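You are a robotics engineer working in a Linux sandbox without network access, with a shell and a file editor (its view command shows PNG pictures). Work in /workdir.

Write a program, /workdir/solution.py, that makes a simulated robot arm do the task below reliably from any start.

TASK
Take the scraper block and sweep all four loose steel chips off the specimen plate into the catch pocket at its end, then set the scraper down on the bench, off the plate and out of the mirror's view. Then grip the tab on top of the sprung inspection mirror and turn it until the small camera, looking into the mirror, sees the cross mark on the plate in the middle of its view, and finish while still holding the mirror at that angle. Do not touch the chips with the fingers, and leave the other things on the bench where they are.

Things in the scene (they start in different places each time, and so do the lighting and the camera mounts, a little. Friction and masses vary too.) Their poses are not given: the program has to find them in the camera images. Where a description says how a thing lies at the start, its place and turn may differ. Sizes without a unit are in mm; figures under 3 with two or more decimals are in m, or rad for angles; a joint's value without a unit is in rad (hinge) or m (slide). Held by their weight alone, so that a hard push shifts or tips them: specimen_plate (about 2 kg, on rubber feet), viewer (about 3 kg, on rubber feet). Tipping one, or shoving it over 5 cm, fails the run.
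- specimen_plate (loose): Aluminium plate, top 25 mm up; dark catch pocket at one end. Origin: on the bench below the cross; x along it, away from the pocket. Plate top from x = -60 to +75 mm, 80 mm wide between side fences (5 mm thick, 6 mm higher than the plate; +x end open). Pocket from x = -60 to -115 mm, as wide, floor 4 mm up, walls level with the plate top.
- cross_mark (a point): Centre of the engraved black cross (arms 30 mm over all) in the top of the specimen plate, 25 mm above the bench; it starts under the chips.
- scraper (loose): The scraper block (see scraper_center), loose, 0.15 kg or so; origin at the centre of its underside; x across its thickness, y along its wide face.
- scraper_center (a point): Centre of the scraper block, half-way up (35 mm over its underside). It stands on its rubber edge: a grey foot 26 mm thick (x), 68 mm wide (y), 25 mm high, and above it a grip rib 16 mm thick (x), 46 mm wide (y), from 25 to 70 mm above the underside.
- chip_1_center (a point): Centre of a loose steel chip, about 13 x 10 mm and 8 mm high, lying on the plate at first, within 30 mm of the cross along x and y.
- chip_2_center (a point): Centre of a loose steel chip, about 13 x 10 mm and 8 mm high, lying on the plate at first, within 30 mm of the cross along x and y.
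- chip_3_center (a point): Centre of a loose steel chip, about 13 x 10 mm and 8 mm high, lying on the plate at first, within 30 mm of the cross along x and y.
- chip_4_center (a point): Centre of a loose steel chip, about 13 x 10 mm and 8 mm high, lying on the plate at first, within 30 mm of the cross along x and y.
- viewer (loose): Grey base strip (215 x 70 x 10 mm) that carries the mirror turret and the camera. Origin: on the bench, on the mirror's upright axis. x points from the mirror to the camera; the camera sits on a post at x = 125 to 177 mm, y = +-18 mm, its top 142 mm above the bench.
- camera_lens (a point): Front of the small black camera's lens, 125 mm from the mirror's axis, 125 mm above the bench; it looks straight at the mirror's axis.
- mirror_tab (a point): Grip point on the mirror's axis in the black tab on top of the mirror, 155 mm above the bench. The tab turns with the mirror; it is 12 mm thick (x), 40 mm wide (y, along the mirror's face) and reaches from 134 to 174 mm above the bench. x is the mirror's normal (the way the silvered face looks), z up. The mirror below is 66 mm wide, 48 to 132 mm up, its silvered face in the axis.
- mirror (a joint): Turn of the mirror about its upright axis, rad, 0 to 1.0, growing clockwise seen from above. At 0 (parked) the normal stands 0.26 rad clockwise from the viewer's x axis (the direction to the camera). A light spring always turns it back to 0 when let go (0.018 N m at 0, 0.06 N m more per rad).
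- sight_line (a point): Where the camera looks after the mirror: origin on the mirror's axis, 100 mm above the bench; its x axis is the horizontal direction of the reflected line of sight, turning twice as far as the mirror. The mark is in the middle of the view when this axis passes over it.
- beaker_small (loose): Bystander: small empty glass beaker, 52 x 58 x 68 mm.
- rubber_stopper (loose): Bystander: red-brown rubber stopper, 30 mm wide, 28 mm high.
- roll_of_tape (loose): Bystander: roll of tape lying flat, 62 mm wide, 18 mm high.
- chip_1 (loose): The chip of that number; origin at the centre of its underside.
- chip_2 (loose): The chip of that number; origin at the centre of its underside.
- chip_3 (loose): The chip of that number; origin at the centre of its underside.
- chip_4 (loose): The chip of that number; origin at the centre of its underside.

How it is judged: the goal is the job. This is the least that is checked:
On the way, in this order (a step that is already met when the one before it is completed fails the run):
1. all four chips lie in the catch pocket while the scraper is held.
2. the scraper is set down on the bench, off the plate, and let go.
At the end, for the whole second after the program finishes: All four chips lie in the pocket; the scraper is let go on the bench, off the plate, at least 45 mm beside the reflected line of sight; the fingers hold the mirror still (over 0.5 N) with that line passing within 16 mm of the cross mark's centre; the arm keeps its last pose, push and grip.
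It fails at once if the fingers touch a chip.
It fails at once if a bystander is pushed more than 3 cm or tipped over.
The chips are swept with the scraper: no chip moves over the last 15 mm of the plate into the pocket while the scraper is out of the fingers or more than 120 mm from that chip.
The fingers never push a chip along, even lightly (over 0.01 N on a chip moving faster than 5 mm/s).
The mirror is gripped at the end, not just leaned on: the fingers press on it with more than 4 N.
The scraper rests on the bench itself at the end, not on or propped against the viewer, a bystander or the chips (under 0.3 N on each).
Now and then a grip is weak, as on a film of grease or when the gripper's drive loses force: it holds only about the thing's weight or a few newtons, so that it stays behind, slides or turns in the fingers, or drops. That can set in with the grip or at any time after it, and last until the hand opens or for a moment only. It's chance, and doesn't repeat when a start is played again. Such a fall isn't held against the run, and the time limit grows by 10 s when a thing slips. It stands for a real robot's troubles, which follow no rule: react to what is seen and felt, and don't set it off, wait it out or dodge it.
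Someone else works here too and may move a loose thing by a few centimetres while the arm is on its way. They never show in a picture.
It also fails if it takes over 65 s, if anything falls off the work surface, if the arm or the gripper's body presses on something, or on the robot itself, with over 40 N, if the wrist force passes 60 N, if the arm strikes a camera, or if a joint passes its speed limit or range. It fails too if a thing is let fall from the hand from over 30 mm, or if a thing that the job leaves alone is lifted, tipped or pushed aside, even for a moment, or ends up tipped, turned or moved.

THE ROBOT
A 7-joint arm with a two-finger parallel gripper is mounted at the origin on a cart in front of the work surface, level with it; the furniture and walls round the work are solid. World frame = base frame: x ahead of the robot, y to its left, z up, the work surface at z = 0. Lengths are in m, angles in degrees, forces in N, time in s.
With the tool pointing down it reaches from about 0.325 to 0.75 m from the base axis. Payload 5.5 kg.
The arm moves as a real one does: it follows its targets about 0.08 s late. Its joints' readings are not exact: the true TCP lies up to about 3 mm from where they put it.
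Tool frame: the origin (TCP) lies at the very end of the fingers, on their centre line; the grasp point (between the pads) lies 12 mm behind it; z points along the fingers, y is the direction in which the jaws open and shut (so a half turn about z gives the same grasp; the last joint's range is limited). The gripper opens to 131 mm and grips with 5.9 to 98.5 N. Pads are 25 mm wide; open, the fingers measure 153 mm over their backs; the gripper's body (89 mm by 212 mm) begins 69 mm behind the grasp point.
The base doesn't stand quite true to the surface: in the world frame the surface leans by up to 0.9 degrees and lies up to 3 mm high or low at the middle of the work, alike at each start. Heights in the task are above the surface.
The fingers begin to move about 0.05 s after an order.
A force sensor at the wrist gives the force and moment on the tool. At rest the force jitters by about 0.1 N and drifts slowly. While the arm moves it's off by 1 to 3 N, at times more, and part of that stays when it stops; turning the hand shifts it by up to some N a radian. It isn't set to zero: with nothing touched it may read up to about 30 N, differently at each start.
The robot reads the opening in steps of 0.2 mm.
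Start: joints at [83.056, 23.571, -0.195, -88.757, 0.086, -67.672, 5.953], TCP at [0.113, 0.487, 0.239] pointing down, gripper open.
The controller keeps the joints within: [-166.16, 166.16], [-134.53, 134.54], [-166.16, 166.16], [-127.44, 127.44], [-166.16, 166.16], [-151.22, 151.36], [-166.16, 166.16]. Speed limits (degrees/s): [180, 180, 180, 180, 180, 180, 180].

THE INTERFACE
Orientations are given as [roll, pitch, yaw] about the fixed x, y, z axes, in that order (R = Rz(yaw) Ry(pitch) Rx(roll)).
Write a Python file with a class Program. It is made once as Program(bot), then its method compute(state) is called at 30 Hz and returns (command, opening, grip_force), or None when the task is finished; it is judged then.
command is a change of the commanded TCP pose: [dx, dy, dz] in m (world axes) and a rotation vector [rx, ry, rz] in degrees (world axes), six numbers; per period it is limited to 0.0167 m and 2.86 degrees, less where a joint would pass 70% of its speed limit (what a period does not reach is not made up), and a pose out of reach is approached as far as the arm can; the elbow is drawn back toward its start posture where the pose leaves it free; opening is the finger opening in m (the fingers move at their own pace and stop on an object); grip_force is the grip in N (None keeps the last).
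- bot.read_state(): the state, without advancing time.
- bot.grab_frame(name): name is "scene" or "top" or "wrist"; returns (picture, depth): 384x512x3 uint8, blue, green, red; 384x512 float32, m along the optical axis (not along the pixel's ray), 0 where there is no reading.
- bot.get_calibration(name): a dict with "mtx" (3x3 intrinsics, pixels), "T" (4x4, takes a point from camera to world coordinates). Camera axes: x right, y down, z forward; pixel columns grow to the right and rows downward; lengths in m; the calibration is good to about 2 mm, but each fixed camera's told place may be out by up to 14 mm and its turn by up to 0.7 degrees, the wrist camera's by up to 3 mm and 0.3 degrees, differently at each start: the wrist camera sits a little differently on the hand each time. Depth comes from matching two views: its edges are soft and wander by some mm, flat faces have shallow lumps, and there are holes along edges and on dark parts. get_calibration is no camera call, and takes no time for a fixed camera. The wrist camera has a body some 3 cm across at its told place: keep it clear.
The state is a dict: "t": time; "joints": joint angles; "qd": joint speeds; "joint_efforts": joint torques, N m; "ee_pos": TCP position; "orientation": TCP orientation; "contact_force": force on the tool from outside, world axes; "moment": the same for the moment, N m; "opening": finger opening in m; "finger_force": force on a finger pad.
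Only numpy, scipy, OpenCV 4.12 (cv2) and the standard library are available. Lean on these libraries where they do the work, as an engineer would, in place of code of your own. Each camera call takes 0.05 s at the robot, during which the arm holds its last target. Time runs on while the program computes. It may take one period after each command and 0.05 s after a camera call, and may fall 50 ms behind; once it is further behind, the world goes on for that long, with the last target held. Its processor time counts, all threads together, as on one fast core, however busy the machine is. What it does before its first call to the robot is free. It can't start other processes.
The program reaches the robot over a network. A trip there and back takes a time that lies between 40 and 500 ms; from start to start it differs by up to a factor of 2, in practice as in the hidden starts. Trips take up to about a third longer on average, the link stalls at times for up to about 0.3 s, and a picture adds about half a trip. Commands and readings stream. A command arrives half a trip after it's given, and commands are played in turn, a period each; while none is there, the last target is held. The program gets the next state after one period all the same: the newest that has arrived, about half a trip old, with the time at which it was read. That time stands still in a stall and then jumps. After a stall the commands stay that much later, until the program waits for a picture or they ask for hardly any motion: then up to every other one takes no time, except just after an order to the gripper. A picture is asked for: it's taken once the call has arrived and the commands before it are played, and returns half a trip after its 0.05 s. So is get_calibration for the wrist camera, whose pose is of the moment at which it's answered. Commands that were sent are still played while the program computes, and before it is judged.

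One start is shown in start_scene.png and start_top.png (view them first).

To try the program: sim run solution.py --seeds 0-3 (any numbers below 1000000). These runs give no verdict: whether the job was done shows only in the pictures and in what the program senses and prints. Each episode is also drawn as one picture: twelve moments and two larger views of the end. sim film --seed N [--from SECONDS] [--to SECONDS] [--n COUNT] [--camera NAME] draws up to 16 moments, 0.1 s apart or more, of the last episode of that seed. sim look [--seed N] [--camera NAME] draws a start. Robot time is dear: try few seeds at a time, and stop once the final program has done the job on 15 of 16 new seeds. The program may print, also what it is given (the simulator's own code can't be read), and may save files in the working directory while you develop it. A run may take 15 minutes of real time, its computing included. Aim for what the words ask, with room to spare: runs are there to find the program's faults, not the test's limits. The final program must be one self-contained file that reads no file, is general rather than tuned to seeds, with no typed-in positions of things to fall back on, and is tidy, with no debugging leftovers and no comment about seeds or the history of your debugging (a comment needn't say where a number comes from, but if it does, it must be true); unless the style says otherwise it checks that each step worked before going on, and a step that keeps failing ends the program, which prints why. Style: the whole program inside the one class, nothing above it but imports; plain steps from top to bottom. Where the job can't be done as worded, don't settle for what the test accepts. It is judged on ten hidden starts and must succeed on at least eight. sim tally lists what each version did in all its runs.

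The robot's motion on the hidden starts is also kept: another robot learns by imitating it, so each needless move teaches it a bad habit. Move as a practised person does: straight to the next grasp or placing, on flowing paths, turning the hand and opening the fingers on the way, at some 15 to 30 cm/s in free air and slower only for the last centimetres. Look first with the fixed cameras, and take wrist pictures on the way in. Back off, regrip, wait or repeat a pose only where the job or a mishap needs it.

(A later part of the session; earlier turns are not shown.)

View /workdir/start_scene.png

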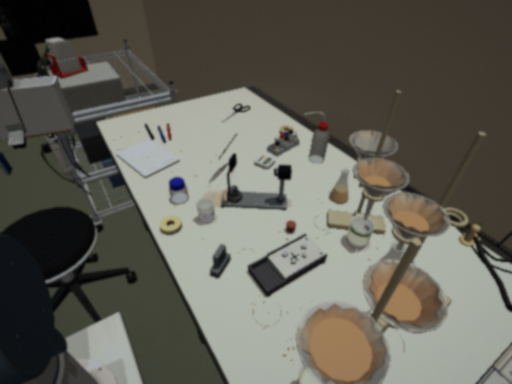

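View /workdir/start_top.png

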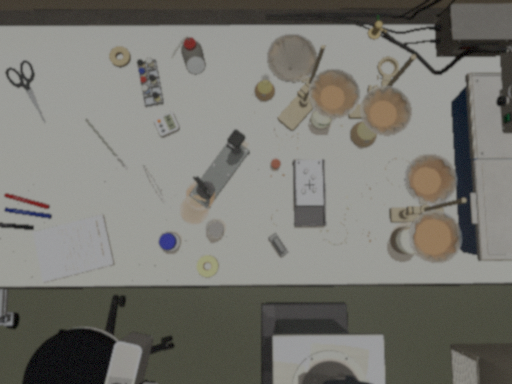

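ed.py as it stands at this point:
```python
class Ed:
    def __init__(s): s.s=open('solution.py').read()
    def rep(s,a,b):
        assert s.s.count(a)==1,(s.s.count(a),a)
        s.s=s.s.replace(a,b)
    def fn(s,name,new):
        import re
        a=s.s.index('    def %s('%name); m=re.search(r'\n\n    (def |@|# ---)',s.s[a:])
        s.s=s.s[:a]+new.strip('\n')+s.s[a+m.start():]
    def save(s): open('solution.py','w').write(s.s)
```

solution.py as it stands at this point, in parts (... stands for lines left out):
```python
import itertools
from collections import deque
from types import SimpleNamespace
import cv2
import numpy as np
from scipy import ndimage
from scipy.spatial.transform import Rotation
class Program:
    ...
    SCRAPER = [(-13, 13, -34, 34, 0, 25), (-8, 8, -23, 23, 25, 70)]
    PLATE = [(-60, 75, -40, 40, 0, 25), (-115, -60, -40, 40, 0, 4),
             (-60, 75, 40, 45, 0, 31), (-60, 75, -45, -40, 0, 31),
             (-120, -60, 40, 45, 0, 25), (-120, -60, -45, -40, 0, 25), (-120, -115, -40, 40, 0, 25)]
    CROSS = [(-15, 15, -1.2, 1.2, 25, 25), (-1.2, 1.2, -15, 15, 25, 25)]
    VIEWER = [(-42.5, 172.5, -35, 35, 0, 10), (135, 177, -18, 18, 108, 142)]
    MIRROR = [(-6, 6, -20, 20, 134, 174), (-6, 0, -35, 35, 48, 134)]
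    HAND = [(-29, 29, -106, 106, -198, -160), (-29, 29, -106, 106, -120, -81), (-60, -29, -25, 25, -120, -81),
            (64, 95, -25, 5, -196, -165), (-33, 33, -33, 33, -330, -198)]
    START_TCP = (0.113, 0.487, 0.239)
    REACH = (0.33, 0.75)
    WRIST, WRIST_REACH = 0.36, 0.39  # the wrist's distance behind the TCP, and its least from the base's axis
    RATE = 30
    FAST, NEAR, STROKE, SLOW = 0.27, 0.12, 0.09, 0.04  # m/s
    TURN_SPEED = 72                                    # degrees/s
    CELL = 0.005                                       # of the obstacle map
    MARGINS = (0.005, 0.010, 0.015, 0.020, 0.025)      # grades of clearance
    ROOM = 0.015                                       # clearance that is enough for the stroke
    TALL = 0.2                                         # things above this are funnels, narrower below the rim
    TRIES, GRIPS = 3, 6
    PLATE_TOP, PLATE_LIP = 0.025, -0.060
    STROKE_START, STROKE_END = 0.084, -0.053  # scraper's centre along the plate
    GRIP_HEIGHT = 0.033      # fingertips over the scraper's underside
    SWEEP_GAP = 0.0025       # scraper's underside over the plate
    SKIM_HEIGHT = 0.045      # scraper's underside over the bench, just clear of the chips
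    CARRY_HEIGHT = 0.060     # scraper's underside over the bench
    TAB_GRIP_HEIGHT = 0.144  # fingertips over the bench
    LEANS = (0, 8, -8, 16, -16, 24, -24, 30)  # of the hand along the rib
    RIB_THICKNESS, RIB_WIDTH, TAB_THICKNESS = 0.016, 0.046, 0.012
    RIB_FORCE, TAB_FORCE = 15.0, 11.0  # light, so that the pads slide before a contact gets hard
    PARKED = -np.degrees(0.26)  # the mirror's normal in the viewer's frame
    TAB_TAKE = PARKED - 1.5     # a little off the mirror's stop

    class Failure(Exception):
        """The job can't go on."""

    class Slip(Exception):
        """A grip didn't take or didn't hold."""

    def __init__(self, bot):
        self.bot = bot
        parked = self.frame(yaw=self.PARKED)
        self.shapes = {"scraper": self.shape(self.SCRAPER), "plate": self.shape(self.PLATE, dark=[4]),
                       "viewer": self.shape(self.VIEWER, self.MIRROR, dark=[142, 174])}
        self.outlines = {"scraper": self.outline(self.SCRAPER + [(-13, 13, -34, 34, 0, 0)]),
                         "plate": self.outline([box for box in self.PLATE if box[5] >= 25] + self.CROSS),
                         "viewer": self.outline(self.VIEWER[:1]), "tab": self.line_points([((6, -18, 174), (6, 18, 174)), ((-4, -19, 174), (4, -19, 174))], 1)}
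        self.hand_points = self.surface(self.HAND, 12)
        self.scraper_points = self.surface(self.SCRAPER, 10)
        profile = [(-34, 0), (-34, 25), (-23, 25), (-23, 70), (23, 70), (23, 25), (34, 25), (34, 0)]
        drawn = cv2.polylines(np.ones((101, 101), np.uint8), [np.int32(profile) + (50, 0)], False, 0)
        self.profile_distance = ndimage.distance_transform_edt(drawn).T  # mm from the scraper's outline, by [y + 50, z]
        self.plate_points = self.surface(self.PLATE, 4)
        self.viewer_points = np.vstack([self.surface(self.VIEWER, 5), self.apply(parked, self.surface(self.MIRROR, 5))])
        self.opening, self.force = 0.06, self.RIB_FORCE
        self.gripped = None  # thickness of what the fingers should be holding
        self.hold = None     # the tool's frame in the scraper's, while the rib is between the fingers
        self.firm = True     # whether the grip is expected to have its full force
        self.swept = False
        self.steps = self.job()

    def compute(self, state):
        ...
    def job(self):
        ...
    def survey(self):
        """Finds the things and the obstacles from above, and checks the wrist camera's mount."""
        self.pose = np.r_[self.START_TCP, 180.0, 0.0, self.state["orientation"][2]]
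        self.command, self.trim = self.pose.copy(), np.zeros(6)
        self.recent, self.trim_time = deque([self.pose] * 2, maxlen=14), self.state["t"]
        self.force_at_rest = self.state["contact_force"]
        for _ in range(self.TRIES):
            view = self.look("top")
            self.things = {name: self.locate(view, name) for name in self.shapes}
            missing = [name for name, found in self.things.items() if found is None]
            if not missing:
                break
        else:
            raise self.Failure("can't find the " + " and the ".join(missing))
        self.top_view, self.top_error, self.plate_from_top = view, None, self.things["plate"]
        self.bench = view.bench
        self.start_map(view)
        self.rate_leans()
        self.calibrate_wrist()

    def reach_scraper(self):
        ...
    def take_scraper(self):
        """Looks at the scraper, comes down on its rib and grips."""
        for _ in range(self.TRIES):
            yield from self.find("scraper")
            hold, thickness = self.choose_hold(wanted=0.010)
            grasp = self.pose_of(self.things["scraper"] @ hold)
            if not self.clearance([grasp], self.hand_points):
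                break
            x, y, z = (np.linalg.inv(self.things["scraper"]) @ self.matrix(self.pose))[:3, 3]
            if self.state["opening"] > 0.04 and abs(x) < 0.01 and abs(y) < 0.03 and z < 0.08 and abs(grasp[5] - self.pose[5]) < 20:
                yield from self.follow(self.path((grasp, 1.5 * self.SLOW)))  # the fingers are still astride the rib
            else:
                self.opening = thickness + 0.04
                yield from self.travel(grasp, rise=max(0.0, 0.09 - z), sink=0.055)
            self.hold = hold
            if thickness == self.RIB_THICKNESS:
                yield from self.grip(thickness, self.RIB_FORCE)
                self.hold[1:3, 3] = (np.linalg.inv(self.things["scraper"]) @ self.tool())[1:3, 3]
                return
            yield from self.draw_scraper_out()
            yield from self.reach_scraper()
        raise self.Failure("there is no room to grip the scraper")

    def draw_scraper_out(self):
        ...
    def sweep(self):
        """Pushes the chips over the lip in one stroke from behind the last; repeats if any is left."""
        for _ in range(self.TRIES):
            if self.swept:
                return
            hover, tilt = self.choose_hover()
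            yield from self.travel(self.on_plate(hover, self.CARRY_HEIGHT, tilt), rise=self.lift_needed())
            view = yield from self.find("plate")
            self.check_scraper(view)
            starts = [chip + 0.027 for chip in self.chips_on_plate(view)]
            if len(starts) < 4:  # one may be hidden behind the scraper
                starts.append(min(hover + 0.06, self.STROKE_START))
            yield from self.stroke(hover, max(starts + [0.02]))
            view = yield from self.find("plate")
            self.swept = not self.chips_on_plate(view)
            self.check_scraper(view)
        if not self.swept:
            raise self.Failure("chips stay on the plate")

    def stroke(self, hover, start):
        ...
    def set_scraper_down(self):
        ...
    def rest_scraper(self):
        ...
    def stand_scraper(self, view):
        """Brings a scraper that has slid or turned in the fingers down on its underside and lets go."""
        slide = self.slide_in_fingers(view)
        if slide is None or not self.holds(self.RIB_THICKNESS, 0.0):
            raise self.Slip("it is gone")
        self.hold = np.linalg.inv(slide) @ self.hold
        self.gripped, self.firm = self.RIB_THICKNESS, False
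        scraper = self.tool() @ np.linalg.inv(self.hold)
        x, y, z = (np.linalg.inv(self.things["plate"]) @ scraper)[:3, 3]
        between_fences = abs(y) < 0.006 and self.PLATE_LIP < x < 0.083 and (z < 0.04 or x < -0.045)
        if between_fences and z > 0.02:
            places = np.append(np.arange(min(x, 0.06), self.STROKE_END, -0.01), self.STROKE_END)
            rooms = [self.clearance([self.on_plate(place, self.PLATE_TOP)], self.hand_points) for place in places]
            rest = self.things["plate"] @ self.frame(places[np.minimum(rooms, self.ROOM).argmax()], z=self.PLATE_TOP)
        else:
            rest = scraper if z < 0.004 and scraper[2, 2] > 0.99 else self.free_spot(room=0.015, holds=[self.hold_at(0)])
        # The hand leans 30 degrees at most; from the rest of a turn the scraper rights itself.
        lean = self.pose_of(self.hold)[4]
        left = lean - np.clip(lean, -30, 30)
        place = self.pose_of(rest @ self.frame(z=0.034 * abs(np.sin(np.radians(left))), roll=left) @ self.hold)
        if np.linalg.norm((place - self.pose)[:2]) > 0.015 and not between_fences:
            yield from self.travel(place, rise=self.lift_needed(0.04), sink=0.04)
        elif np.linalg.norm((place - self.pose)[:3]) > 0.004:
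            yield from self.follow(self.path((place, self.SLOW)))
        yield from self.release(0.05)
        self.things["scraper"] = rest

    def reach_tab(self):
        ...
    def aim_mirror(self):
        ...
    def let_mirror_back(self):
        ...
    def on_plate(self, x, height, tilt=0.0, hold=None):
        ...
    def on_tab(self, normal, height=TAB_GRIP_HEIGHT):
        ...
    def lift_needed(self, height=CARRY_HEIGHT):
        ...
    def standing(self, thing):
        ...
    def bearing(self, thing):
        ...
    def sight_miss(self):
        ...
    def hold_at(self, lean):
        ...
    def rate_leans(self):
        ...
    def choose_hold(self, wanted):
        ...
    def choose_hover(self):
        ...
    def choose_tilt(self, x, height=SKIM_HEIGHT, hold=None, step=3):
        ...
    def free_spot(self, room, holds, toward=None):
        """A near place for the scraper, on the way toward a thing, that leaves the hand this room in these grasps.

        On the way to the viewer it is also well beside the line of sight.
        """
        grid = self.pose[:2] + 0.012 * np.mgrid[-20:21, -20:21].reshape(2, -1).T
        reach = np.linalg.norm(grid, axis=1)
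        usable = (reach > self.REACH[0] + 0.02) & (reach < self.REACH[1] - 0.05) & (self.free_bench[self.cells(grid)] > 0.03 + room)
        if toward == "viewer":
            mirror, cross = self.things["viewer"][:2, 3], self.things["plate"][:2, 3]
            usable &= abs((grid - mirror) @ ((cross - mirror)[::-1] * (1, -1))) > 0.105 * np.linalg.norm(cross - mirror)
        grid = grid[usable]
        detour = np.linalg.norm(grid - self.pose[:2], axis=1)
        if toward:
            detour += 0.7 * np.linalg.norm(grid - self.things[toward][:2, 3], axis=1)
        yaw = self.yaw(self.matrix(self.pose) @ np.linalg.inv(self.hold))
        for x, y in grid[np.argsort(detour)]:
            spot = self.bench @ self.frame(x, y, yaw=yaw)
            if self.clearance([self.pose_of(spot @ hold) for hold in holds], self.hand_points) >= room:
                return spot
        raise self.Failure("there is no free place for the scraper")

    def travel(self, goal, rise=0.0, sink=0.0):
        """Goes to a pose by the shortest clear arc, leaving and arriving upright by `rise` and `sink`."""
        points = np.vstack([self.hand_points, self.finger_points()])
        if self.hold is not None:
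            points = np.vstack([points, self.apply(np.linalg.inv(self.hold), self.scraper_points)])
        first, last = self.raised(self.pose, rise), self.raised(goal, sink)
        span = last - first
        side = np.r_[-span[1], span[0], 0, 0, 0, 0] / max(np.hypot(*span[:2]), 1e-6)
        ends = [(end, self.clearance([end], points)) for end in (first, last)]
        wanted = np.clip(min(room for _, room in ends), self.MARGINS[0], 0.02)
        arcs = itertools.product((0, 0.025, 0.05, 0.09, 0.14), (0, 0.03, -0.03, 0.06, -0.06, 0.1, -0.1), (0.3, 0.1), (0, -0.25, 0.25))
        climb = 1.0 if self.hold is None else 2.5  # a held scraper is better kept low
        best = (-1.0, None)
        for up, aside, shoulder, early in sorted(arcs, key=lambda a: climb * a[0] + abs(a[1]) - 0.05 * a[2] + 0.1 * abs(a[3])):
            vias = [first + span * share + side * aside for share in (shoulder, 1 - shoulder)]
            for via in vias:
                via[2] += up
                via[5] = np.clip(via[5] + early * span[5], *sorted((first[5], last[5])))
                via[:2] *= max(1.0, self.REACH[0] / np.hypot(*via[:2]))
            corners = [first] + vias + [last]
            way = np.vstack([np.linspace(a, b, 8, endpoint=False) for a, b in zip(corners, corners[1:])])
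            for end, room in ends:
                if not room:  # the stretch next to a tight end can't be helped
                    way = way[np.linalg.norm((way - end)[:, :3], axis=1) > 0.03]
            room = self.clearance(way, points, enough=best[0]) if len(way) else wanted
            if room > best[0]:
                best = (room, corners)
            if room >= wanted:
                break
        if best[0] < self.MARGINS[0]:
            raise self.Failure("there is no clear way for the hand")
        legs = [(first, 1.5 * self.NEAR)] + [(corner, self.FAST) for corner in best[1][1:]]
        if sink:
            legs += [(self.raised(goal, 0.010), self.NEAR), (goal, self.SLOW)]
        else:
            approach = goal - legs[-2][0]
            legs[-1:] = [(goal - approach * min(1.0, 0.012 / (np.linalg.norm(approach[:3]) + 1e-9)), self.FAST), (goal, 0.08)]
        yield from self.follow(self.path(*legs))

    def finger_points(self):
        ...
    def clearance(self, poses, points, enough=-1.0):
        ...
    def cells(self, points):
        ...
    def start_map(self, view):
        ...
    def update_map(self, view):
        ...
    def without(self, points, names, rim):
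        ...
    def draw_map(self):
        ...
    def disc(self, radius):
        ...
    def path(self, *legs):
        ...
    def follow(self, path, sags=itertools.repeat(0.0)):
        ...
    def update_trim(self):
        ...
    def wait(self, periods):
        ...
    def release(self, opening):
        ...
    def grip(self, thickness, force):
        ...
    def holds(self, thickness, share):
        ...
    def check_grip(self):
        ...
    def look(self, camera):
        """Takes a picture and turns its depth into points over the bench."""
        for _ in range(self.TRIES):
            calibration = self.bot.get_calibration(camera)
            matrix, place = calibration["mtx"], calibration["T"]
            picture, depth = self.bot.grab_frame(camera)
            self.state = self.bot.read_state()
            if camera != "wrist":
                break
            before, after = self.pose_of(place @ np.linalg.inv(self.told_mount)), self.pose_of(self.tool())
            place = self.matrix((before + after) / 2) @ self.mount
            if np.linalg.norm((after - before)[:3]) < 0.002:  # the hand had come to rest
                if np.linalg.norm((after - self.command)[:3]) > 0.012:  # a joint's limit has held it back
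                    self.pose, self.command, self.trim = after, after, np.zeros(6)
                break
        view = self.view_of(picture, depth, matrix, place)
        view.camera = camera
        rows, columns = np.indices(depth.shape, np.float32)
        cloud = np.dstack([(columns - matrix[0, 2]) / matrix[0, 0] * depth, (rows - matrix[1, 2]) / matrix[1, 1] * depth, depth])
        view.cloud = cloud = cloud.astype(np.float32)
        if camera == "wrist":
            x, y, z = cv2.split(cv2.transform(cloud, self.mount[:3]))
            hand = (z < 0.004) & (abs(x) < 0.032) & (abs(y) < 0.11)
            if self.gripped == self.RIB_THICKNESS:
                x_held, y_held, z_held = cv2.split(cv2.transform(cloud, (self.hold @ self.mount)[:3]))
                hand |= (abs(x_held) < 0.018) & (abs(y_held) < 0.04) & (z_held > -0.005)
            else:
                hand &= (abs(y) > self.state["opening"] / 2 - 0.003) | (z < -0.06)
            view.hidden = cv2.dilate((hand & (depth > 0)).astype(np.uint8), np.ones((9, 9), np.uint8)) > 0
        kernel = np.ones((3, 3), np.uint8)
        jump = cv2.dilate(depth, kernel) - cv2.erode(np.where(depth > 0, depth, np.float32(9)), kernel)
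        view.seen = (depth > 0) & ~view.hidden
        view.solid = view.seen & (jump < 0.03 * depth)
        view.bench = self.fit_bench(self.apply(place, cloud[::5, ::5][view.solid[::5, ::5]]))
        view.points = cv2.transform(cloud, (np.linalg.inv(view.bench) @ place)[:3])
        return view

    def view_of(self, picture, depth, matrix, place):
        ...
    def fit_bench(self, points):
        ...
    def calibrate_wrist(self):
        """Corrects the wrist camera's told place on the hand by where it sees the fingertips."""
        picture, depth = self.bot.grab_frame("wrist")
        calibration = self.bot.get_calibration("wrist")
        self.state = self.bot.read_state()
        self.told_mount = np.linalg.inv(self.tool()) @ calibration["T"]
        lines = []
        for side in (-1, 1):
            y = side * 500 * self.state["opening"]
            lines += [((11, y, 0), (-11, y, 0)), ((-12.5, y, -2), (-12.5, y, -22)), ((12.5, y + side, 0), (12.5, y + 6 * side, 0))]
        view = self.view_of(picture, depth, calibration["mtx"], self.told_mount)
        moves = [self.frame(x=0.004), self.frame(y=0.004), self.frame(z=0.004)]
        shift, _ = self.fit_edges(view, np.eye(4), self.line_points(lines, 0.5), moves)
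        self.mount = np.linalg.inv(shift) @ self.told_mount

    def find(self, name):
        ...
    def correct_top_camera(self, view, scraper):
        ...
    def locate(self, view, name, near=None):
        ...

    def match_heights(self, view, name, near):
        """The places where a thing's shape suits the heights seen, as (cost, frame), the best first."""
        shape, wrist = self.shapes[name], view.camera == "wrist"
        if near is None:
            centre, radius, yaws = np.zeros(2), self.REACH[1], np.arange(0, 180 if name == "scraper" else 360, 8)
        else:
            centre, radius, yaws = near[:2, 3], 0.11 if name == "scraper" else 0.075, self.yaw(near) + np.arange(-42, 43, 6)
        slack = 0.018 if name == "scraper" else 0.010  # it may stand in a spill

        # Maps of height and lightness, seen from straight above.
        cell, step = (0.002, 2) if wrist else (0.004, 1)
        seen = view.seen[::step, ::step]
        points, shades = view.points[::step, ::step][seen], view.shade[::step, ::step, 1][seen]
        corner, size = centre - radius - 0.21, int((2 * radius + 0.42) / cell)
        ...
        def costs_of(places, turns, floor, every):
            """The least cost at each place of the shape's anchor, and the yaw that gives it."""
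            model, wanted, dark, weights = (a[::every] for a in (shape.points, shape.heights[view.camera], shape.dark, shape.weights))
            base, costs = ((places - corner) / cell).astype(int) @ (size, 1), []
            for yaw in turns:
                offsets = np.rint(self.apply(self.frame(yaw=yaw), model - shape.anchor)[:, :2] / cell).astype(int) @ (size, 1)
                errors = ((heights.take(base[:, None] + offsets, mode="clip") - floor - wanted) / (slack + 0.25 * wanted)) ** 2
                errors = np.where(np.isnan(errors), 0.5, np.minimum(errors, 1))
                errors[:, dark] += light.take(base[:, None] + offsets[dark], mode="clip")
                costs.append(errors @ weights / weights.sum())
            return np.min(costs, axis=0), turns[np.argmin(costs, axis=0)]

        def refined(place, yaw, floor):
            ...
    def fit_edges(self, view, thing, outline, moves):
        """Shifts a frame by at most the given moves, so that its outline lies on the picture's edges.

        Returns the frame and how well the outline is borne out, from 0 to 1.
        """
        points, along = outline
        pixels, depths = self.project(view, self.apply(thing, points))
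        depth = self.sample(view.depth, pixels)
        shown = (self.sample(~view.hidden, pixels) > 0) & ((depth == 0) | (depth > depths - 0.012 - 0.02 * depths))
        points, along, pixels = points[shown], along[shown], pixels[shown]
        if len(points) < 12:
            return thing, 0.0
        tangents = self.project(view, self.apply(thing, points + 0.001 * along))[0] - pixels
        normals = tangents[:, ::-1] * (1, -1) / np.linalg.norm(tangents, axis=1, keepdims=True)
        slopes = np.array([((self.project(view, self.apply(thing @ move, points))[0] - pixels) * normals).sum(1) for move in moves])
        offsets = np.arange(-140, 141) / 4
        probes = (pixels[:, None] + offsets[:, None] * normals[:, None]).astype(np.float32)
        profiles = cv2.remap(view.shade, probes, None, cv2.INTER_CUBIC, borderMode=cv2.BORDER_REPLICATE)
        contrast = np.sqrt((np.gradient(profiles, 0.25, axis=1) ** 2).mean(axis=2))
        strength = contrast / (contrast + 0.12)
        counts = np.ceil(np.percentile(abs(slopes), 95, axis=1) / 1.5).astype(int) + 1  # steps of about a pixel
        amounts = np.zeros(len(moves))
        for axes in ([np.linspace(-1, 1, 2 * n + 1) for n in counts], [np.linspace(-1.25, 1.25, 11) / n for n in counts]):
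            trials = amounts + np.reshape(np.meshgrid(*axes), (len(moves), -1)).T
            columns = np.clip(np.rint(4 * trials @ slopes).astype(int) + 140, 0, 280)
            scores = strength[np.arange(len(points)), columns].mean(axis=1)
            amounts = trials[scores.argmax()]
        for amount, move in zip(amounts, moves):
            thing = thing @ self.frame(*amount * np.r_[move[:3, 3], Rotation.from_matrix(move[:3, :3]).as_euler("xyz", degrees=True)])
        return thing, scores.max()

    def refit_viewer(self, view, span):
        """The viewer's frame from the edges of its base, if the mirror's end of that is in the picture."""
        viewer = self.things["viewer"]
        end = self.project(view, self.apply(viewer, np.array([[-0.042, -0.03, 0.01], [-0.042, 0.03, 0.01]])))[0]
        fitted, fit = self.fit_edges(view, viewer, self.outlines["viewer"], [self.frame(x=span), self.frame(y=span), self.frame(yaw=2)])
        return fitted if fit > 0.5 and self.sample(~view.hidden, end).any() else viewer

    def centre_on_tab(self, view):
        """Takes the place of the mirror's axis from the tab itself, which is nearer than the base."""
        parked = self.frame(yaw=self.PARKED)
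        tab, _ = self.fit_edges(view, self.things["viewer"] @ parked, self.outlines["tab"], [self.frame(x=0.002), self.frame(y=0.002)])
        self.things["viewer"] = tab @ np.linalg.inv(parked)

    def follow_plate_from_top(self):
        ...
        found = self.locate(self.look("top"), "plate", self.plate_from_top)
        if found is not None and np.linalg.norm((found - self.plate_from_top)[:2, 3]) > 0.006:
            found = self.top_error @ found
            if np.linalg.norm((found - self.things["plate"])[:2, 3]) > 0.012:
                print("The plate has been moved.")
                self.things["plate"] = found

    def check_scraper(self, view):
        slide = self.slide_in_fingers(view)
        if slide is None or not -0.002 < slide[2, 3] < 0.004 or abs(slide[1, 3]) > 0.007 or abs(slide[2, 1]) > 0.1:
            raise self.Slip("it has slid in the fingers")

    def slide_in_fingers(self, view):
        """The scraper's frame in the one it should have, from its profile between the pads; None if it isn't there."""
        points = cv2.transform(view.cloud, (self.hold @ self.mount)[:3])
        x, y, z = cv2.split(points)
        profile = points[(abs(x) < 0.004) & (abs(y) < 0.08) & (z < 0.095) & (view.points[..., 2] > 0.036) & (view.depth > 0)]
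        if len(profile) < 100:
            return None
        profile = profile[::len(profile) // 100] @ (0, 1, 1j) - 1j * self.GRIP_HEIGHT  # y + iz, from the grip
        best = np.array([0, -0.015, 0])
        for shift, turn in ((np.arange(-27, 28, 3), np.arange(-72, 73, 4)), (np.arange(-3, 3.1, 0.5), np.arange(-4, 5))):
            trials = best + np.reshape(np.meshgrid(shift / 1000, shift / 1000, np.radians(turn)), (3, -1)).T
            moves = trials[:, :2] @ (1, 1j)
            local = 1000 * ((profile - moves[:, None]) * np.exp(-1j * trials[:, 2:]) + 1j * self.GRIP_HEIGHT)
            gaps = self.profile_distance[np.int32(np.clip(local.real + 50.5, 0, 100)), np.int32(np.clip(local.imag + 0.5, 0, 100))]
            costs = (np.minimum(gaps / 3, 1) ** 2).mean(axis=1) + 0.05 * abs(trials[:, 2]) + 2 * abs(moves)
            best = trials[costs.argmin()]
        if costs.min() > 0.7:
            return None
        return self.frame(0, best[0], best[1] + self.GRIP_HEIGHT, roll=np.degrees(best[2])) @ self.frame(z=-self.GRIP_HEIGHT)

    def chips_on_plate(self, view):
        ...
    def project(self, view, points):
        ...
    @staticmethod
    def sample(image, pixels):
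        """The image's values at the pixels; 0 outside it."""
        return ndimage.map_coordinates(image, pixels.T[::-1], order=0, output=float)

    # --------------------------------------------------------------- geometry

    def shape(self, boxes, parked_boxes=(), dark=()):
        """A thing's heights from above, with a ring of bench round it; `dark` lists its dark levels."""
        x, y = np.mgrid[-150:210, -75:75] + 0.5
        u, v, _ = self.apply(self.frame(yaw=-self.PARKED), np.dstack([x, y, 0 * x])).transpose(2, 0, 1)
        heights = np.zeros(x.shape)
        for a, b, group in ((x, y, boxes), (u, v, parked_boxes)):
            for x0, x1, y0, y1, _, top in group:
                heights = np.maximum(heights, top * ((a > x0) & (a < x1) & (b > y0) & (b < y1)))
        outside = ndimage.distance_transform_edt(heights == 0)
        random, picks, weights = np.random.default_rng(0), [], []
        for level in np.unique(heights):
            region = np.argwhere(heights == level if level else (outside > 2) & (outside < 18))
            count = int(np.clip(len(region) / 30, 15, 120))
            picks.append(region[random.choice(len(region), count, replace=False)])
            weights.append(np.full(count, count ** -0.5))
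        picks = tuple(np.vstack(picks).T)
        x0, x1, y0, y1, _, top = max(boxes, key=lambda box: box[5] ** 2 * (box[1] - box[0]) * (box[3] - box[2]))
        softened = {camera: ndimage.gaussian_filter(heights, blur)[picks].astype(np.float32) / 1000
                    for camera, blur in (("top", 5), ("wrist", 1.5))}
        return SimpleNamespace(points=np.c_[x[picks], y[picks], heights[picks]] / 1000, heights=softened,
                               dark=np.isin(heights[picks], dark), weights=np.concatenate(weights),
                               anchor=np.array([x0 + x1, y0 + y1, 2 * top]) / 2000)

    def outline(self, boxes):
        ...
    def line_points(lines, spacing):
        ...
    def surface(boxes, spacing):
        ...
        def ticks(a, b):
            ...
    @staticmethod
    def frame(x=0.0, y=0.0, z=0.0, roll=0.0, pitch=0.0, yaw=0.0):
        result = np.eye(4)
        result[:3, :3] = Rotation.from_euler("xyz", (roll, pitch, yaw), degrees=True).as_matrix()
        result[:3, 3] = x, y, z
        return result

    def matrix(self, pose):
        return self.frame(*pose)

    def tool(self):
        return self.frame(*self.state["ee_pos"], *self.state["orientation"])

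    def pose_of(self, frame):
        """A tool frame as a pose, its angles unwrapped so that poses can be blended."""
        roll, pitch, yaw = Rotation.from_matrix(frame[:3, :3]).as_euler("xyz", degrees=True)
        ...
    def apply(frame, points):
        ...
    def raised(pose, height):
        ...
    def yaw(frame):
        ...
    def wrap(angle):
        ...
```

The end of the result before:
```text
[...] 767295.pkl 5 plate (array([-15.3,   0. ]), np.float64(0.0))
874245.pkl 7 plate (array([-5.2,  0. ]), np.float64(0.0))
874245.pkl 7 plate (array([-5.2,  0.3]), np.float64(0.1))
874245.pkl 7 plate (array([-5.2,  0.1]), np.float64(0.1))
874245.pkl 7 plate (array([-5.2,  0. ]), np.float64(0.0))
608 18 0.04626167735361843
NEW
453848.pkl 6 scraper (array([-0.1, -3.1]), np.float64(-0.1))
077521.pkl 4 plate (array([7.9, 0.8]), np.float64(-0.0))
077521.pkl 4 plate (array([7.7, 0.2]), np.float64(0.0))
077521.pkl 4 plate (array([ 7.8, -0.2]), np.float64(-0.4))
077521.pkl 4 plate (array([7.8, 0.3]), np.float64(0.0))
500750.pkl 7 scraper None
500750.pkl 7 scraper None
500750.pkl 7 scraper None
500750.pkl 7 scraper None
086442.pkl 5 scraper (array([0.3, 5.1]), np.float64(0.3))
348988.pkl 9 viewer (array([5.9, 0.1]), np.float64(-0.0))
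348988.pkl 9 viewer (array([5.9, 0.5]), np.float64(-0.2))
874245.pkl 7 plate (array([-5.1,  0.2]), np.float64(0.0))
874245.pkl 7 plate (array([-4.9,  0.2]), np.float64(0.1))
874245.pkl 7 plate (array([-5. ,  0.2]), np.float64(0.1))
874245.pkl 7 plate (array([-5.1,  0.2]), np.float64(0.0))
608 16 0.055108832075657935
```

```bash
cd /workdir && cat > e32.py <<'E'
from ed import Ed
e=Ed()
e.fn('check_scraper','''
    def check_scraper(self, view):
        """Sees that the scraper still sits as it was gripped, and allows for a small shift sideways."""
        slide = self.slide_in_fingers(view)
        if slide is None or not -0.002 < slide[2, 3] < 0.004 or abs(slide[1, 3]) > 0.007 or abs(slide[2, 1]) > 0.1:
            raise self.Slip("it has slid in the fingers")
        self.hold[1, 3] -= slide[1, 3] - np.clip(slide[1, 3], -0.002, 0.002)
''')
e.fn('__init__','''
    def __init__(self, bot):
        self.bot, self.state = bot, None
        self.build_models()
        self.things = {}       # frames of the scraper, the plate and the viewer
        self.top_error = None  # takes what the top camera sees to where the wrist camera sees it
        self.opening, self.force = 0.06, self.RIB_FORCE
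        self.gripped = None    # thickness of what the fingers should be holding
        self.hold = None       # the tool's frame in the scraper's, while the rib is between the fingers
        self.firm = True       # whether the grip is expected to have its full force
        self.doubts = 0        # periods in a row in which the grip has felt wrong
        self.swept = False
        self.steps = self.job()
''')
e.rep('''    def shape(self, boxes''','''    def build_models(self):
        """Height maps and outlines to find the things by, and points to keep clear of obstacles."""
        self.shapes = {"scraper": self.shape(self.SCRAPER),
                       "plate": self.shape(self.PLATE, dark=[4]),
                       "viewer": self.shape(self.VIEWER, self.MIRROR, dark=[142, 174])}
        self.outlines = {"scraper": self.outline(self.SCRAPER + [(-13, 13, -34, 34, 0, 0)]),
                         "plate": self.outline([box for box in self.PLATE if box[5] >= 25] + self.CROSS),
                         "viewer": self.outline(self.VIEWER[:1]),
                         "tab": self.line_points([((6, -18, 174), (6, 18, 174)), ((-4, -19, 174), (4, -19, 174))], 1)}
        profile = [(-34, 0), (-34, 25), (-23, 25), (-23, 70), (23, 70), (23, 25), (34, 25), (34, 0)]
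        drawn = cv2.polylines(np.ones((101, 101), np.uint8), [np.int32(profile) + (50, 0)], False, 0)
        self.profile_distance = ndimage.distance_transform_edt(drawn).T  # mm from the scraper's outline, by [y + 50, z]
        self.hand_points = self.surface(self.HAND, 12)
        self.scraper_points = self.surface(self.SCRAPER, 10)
        self.plate_points = self.surface(self.PLATE, 4)
        mirror_points = self.apply(self.frame(yaw=self.PARKED), self.surface(self.MIRROR, 5))
        self.viewer_points = np.vstack([self.surface(self.VIEWER, 5), mirror_points])

    def shape(self, boxes''')
e.rep("self.top_view, self.top_error, self.plate_from_top = view, None, self.things[\"plate\"]\n        self.bench = view.bench","self.top_view, self.bench, self.plate_from_top = view, view.bench, self.things[\"plate\"]")
e.rep('''            if self.state["opening"] > 0.04 and abs(x) < 0.01 and abs(y) < 0.03 and z < 0.08 and abs(grasp[5] - self.pose[5]) < 20:
                yield from self.follow(self.path((grasp, 1.5 * self.SLOW)))  # the fingers are still astride the rib
''','''            astride = abs(x) < 0.01 and abs(y) < 0.03 and z < 0.08 and abs(grasp[5] - self.pose[5]) < 20
            if astride and self.state["opening"] > 0.04:
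                yield from self.follow(self.path((grasp, 1.5 * self.SLOW)))
''')
e.rep('''        else:
            rest = scraper if z < 0.004 and scraper[2, 2] > 0.99 else self.free_spot(room=0.015, holds=[self.hold_at(0)])
''','''        elif z < 0.004 and scraper[2, 2] > 0.99:  # it has stayed on the bench
            rest = scraper
        else:
            rest = self.free_spot(room=0.015, holds=[self.hold_at(0)])
''')
e.rep('''        usable = (reach > self.REACH[0] + 0.02) & (reach < self.REACH[1] - 0.05) & (self.free_bench[self.cells(grid)] > 0.03 + room)
''','''        usable = (reach > self.REACH[0] + 0.02) & (reach < self.REACH[1] - 0.05)
        usable &= self.free_bench[self.cells(grid)] > 0.03 + room
''')
e.rep('''        arcs = itertools.product((0, 0.025, 0.05, 0.09, 0.14), (0, 0.03, -0.03, 0.06, -0.06, 0.1, -0.1), (0.3, 0.1), (0, -0.25, 0.25))
        climb = 1.0 if self.hold is None else 2.5  # a held scraper is better kept low
        best = (-1.0, None)
        for up, aside, shoulder, early in sorted(arcs, key=lambda a: climb * a[0] + abs(a[1]) - 0.05 * a[2] + 0.1 * abs(a[3])):
''','''        climb = 1.0 if self.hold is None else 2.5  # a held scraper is better kept low
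        ups, asides = (0, 0.025, 0.05, 0.09, 0.14), (0, 0.03, -0.03, 0.06, -0.06, 0.1, -0.1)
        arcs = sorted(itertools.product(ups, asides, (0.3, 0.1), (0, -0.25, 0.25)),
                      key=lambda arc: climb * arc[0] + abs(arc[1]) - 0.05 * arc[2] + 0.1 * abs(arc[3]))
        best = (-1.0, None)
        for up, aside, shoulder, early in arcs:
''')
e.rep('''            legs[-1:] = [(goal - approach * min(1.0, 0.012 / (np.linalg.norm(approach[:3]) + 1e-9)), self.FAST), (goal, 0.08)]
''','''            slowed = min(1.0, 0.012 / (np.linalg.norm(approach[:3]) + 1e-9))
            legs[-1:] = [(goal - slowed * approach, self.FAST), (goal, 2 * self.SLOW)]
''')
e.rep('''        cloud = np.dstack([(columns - matrix[0, 2]) / matrix[0, 0] * depth, (rows - matrix[1, 2]) / matrix[1, 1] * depth, depth])
        view.cloud = cloud = cloud.astype(np.float32)
''','''        right, down = (columns - matrix[0, 2]) / matrix[0, 0], (rows - matrix[1, 2]) / matrix[1, 1]
        view.cloud = cloud = np.dstack([right * depth, down * depth, depth]).astype(np.float32)
''')
e.rep('''            lines += [((11, y, 0), (-11, y, 0)), ((-12.5, y, -2), (-12.5, y, -22)), ((12.5, y + side, 0), (12.5, y + 6 * side, 0))]
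''','''            lines += [((11, y, 0), (-11, y, 0)), ((-12.5, y, -2), (-12.5, y, -22)),
                      ((12.5, y + side, 0), (12.5, y + 6 * side, 0))]
''')
e.rep('''            centre, radius, yaws = near[:2, 3], 0.11 if name == "scraper" else 0.075, self.yaw(near) + np.arange(-42, 43, 6)
''','''            centre, radius = near[:2, 3], 0.11 if name == "scraper" else 0.075
            yaws = self.yaw(near) + np.arange(-42, 43, 6)
''')
e.rep('''            model, wanted, dark, weights = (a[::every] for a in (shape.points, shape.heights[view.camera], shape.dark, shape.weights))
''','''            model, wanted = shape.points[::every] - shape.anchor, shape.heights[view.camera][::every]
            dark, weights = shape.dark[::every], shape.weights[::every]
''')
e.rep("self.apply(self.frame(yaw=yaw), model - shape.anchor)","self.apply(self.frame(yaw=yaw), model)")
e.rep('''                errors = ((heights.take(base[:, None] + offsets, mode="clip") - floor - wanted) / (slack + 0.25 * wanted)) ** 2
''','''                found = heights.take(base[:, None] + offsets, mode="clip") - floor
                errors = ((found - wanted) / (slack + 0.25 * wanted)) ** 2
''')
e.rep('''        slopes = np.array([((self.project(view, self.apply(thing @ move, points))[0] - pixels) * normals).sum(1) for move in moves])
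''','''        shifted = np.array([self.project(view, self.apply(thing @ move, points))[0] for move in moves])
        slopes = ((shifted - pixels) * normals).sum(axis=2)
''')
e.rep('''            thing = thing @ self.frame(*amount * np.r_[move[:3, 3], Rotation.from_matrix(move[:3, :3]).as_euler("xyz", degrees=True)])
''','''            thing = thing @ self.frame(*amount * move[:3, 3], yaw=amount * self.yaw(move))
''')
e.rep('''        fitted, fit = self.fit_edges(view, viewer, self.outlines["viewer"], [self.frame(x=span), self.frame(y=span), self.frame(yaw=2)])
''','''        moves = [self.frame(x=span), self.frame(y=span), self.frame(yaw=2)]
        fitted, fit = self.fit_edges(view, viewer, self.outlines["viewer"], moves)
''')
e.rep('''        parked = self.frame(yaw=self.PARKED)
        tab, _ = self.fit_edges(view, self.things["viewer"] @ parked, self.outlines["tab"], [self.frame(x=0.002), self.frame(y=0.002)])
''','''        parked, moves = self.frame(yaw=self.PARKED), [self.frame(x=0.002), self.frame(y=0.002)]
        tab, _ = self.fit_edges(view, self.things["viewer"] @ parked, self.outlines["tab"], moves)
''')
e.rep('''        points = cv2.transform(view.cloud, (self.hold @ self.mount)[:3])
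        x, y, z = cv2.split(points)
        profile = points[(abs(x) < 0.004) & (abs(y) < 0.08) & (z < 0.095) & (view.points[..., 2] > 0.036) & (view.depth > 0)]
''','''        points = cv2.transform(view.cloud, (self.hold @ self.mount)[:3])
        x, y, z = cv2.split(points)
        over_chips = (view.points[..., 2] > 0.036) & (view.depth > 0)
        profile = points[(abs(x) < 0.004) & (abs(y) < 0.08) & (z < 0.095) & over_chips]
''')
e.rep('''        for shift, turn in ((np.arange(-27, 28, 3), np.arange(-72, 73, 4)), (np.arange(-3, 3.1, 0.5), np.arange(-4, 5))):
''','''        rough, fine = (np.arange(-27, 28, 3), np.arange(-72, 73, 4)), (np.arange(-3, 3.1, 0.5), np.arange(-4, 5))
        for shift, turn in (rough, fine):
''')
e.rep('''            gaps = self.profile_distance[np.int32(np.clip(local.real + 50.5, 0, 100)), np.int32(np.clip(local.imag + 0.5, 0, 100))]
''','''            gaps = self.profile_distance[tuple(np.int32(np.clip([local.real + 50.5, local.imag + 0.5], 0, 100)))]
''')
e.rep('''        return self.frame(0, best[0], best[1] + self.GRIP_HEIGHT, roll=np.degrees(best[2])) @ self.frame(z=-self.GRIP_HEIGHT)
''','''        grip = self.frame(z=self.GRIP_HEIGHT)
        return grip @ self.frame(0, *best[:2], roll=np.degrees(best[2])) @ np.linalg.inv(grip)
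''')
e.rep('''    def matrix(self, pose):
        return self.frame(*pose)

''','')
e.s=e.s.replace('self.matrix((before + after) / 2)','self.frame(*(before + after) / 2)')
import re
e.s=re.sub(r'self\.matrix\(([^()]*)\)',r'self.frame(*\1)',e.s)
e.save()
E
python e32.py; grep -n "self.frame(\*" solution.py | cut -c1-140; awk 'length>122{print FILENAME":"NR": "length}' solution.py; python -m pyflakes solution.py 2>&1 | head; sed -i 's/p\.matrix(q)/p.frame(*q)/' fun2.py; sed -n 1,135p solution.py
```

```text
144:            x, y, z = (np.linalg.inv(self.things["scraper"]) @ self.frame(*self.pose))[:3, 3]
316:        underside = np.linalg.inv(self.bench) @ self.frame(*self.pose) @ np.linalg.inv(self.hold)
321:        return self.bench @ self.frame(*thing[:2, 3], yaw=self.yaw(thing))
380:            wrist = self.apply(self.frame(*poses[0]), np.array([0, 0, -self.WRIST]))
406:        yaw = self.yaw(self.frame(*self.pose) @ np.linalg.inv(self.hold))
556:            turn = Rotation.from_matrix(self.frame(*target)[:3, :3] @ self.frame(*self.command)[:3, :3].T)
626:            place = self.frame(*(before + after) / 2) @ self.mount
721:        self.top_error = view.bench @ self.frame(*shift * self.CELL) @ np.linalg.inv(self.bench)
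810:                matches.append((cost, view.bench @ self.frame(*place, z, yaw=yaw) @ self.frame(*-shape.anchor[:2])))
842:            thing = thing @ self.frame(*amount * move[:3, 3], yaw=amount * self.yaw(move))
994:        return self.frame(*self.state["ee_pos"], *self.state["orientation"])
solution.py:350: 125
import itertools
from collections import deque
from types import SimpleNamespace

import cv2
import numpy as np
from scipy import ndimage
from scipy.spatial.transform import Rotation


class Program:
    """Sweeps the chips into the pocket, sets the scraper down and aims the mirror at the cross.

    Frames are 4x4 matrices. A hand pose is [x, y, z, roll, pitch, yaw], in m and degrees.
    """

    # Shapes, as boxes (x0, x1, y0, y1, z0, z1) in mm in each thing's own frame.
    SCRAPER = [(-13, 13, -34, 34, 0, 25), (-8, 8, -23, 23, 25, 70)]
    PLATE = [(-60, 75, -40, 40, 0, 25), (-115, -60, -40, 40, 0, 4),
             (-60, 75, 40, 45, 0, 31), (-60, 75, -45, -40, 0, 31),
             (-120, -60, 40, 45, 0, 25), (-120, -60, -45, -40, 0, 25), (-120, -115, -40, 40, 0, 25)]
    CROSS = [(-15, 15, -1.2, 1.2, 25, 25), (-1.2, 1.2, -15, 15, 25, 25)]
    VIEWER = [(-42.5, 172.5, -35, 35, 0, 10), (135, 177, -18, 18, 108, 142)]
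    MIRROR = [(-6, 6, -20, 20, 134, 174), (-6, 0, -35, 35, 48, 134)]
    HAND = [(-29, 29, -106, 106, -198, -160), (-29, 29, -106, 106, -120, -81), (-60, -29, -25, 25, -120, -81),
            (64, 95, -25, 5, -196, -165), (-33, 33, -33, 33, -330, -198)]

    START_TCP = (0.113, 0.487, 0.239)
    REACH = (0.33, 0.75)
    WRIST, WRIST_REACH = 0.36, 0.39  # the wrist's distance behind the TCP, and its least from the base's axis
    RATE = 30
    FAST, NEAR, STROKE, SLOW = 0.27, 0.12, 0.09, 0.04  # m/s
    TURN_SPEED = 72                                    # degrees/s
    CELL = 0.005                                       # of the obstacle map
    MARGINS = (0.005, 0.010, 0.015, 0.020, 0.025)      # grades of clearance
    ROOM = 0.015                                       # clearance that is enough for the stroke
    TALL = 0.2                                         # things above this are funnels, narrower below the rim
    TRIES, GRIPS = 3, 6

    PLATE_TOP, PLATE_LIP = 0.025, -0.060
    STROKE_START, STROKE_END = 0.084, -0.053  # scraper's centre along the plate
    GRIP_HEIGHT = 0.033      # fingertips over the scraper's underside
    SWEEP_GAP = 0.0025       # scraper's underside over the plate
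    SKIM_HEIGHT = 0.045      # scraper's underside over the bench, just clear of the chips
    CARRY_HEIGHT = 0.060     # scraper's underside over the bench
    TAB_GRIP_HEIGHT = 0.144  # fingertips over the bench
    LEANS = (0, 8, -8, 16, -16, 24, -24, 30)  # of the hand along the rib
    RIB_THICKNESS, RIB_WIDTH, TAB_THICKNESS = 0.016, 0.046, 0.012
    RIB_FORCE, TAB_FORCE = 15.0, 11.0  # light, so that the pads slide before a contact gets hard
    PARKED = -np.degrees(0.26)  # the mirror's normal in the viewer's frame
    TAB_TAKE = PARKED - 1.5     # a little off the mirror's stop

    class Failure(Exception):
        """The job can't go on."""

    class Slip(Exception):
        """A grip didn't take or didn't hold."""

    def __init__(self, bot):
        self.bot, self.state = bot, None
        self.build_models()
        self.things = {}       # frames of the scraper, the plate and the viewer
        self.top_error = None  # takes what the top camera sees to where the wrist camera sees it
        self.opening, self.force = 0.06, self.RIB_FORCE
        self.gripped = None    # thickness of what the fingers should be holding
        self.hold = None       # the tool's frame in the scraper's, while the rib is between the fingers
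        self.firm = True       # whether the grip is expected to have its full force
        self.doubts = 0        # periods in a row in which the grip has felt wrong
        self.swept = False
        self.steps = self.job()

    def compute(self, state):
        self.state = state
        try:
            return next(self.steps), self.opening, self.force
        except StopIteration:
            print("Done: chips in the pocket, scraper on the bench, mirror held on the cross.")
        except self.Failure as reason:
            print("Stopped:", reason)
        return None

    # ---------------------------------------------------------------- the job

    def job(self):
        self.survey()
        yield from self.reach_scraper()
        for _ in range(self.GRIPS):
            try:
                yield from self.take_scraper()
                yield from self.sweep()
                yield from self.set_scraper_down()
                break
            except self.Slip as slip:
                print("Scraper: %s; taking it again." % slip)
                yield from self.rest_scraper()
        else:
            raise self.Failure("the scraper keeps slipping")
        yield from self.reach_tab()
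        for _ in range(self.GRIPS):
            try:
                yield from self.grip(self.TAB_THICKNESS, self.TAB_FORCE)
                yield from self.aim_mirror()
                break
            except self.Slip as slip:
                print("Mirror: %s; taking it again." % slip)
                yield from self.let_mirror_back()
        else:
            raise self.Failure("the mirror keeps slipping")

    def survey(self):
        """Finds the things and the obstacles from above, and checks the wrist camera's mount."""
        self.pose = np.r_[self.START_TCP, 180.0, 0.0, self.state["orientation"][2]]
        self.command, self.trim = self.pose.copy(), np.zeros(6)
        self.recent, self.trim_time = deque([self.pose] * 2, maxlen=14), self.state["t"]
        self.force_at_rest = self.state["contact_force"]
        for _ in range(self.TRIES):
            view = self.look("top")
            self.things = {name: self.locate(view, name) for name in self.shapes}
            missing = [name for name, found in self.things.items() if found is None]
            if not missing:
                break
        else:
            raise self.Failure("can't find the " + " and the ".join(missing))
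        self.top_view, self.bench, self.plate_from_top = view, view.bench, self.things["plate"]
        self.start_map(view)
        self.rate_leans()
        self.calibrate_wrist()

    def reach_scraper(self):
        """Flies to just over the scraper, with the hand turned to it."""
        hold, _ = self.choose_hold(wanted=0.015)
        hovers = [self.pose_of(self.things["scraper"] @ self.frame(z=z) @ hold) for z in (0.075, 0.095, 0.115)]
        hover = max(hovers, key=lambda pose: min(self.clearance([pose], self.hand_points), 0.02))
        yield from self.travel(hover, rise=max(0.0, 0.09 - self.pose[2]))
```

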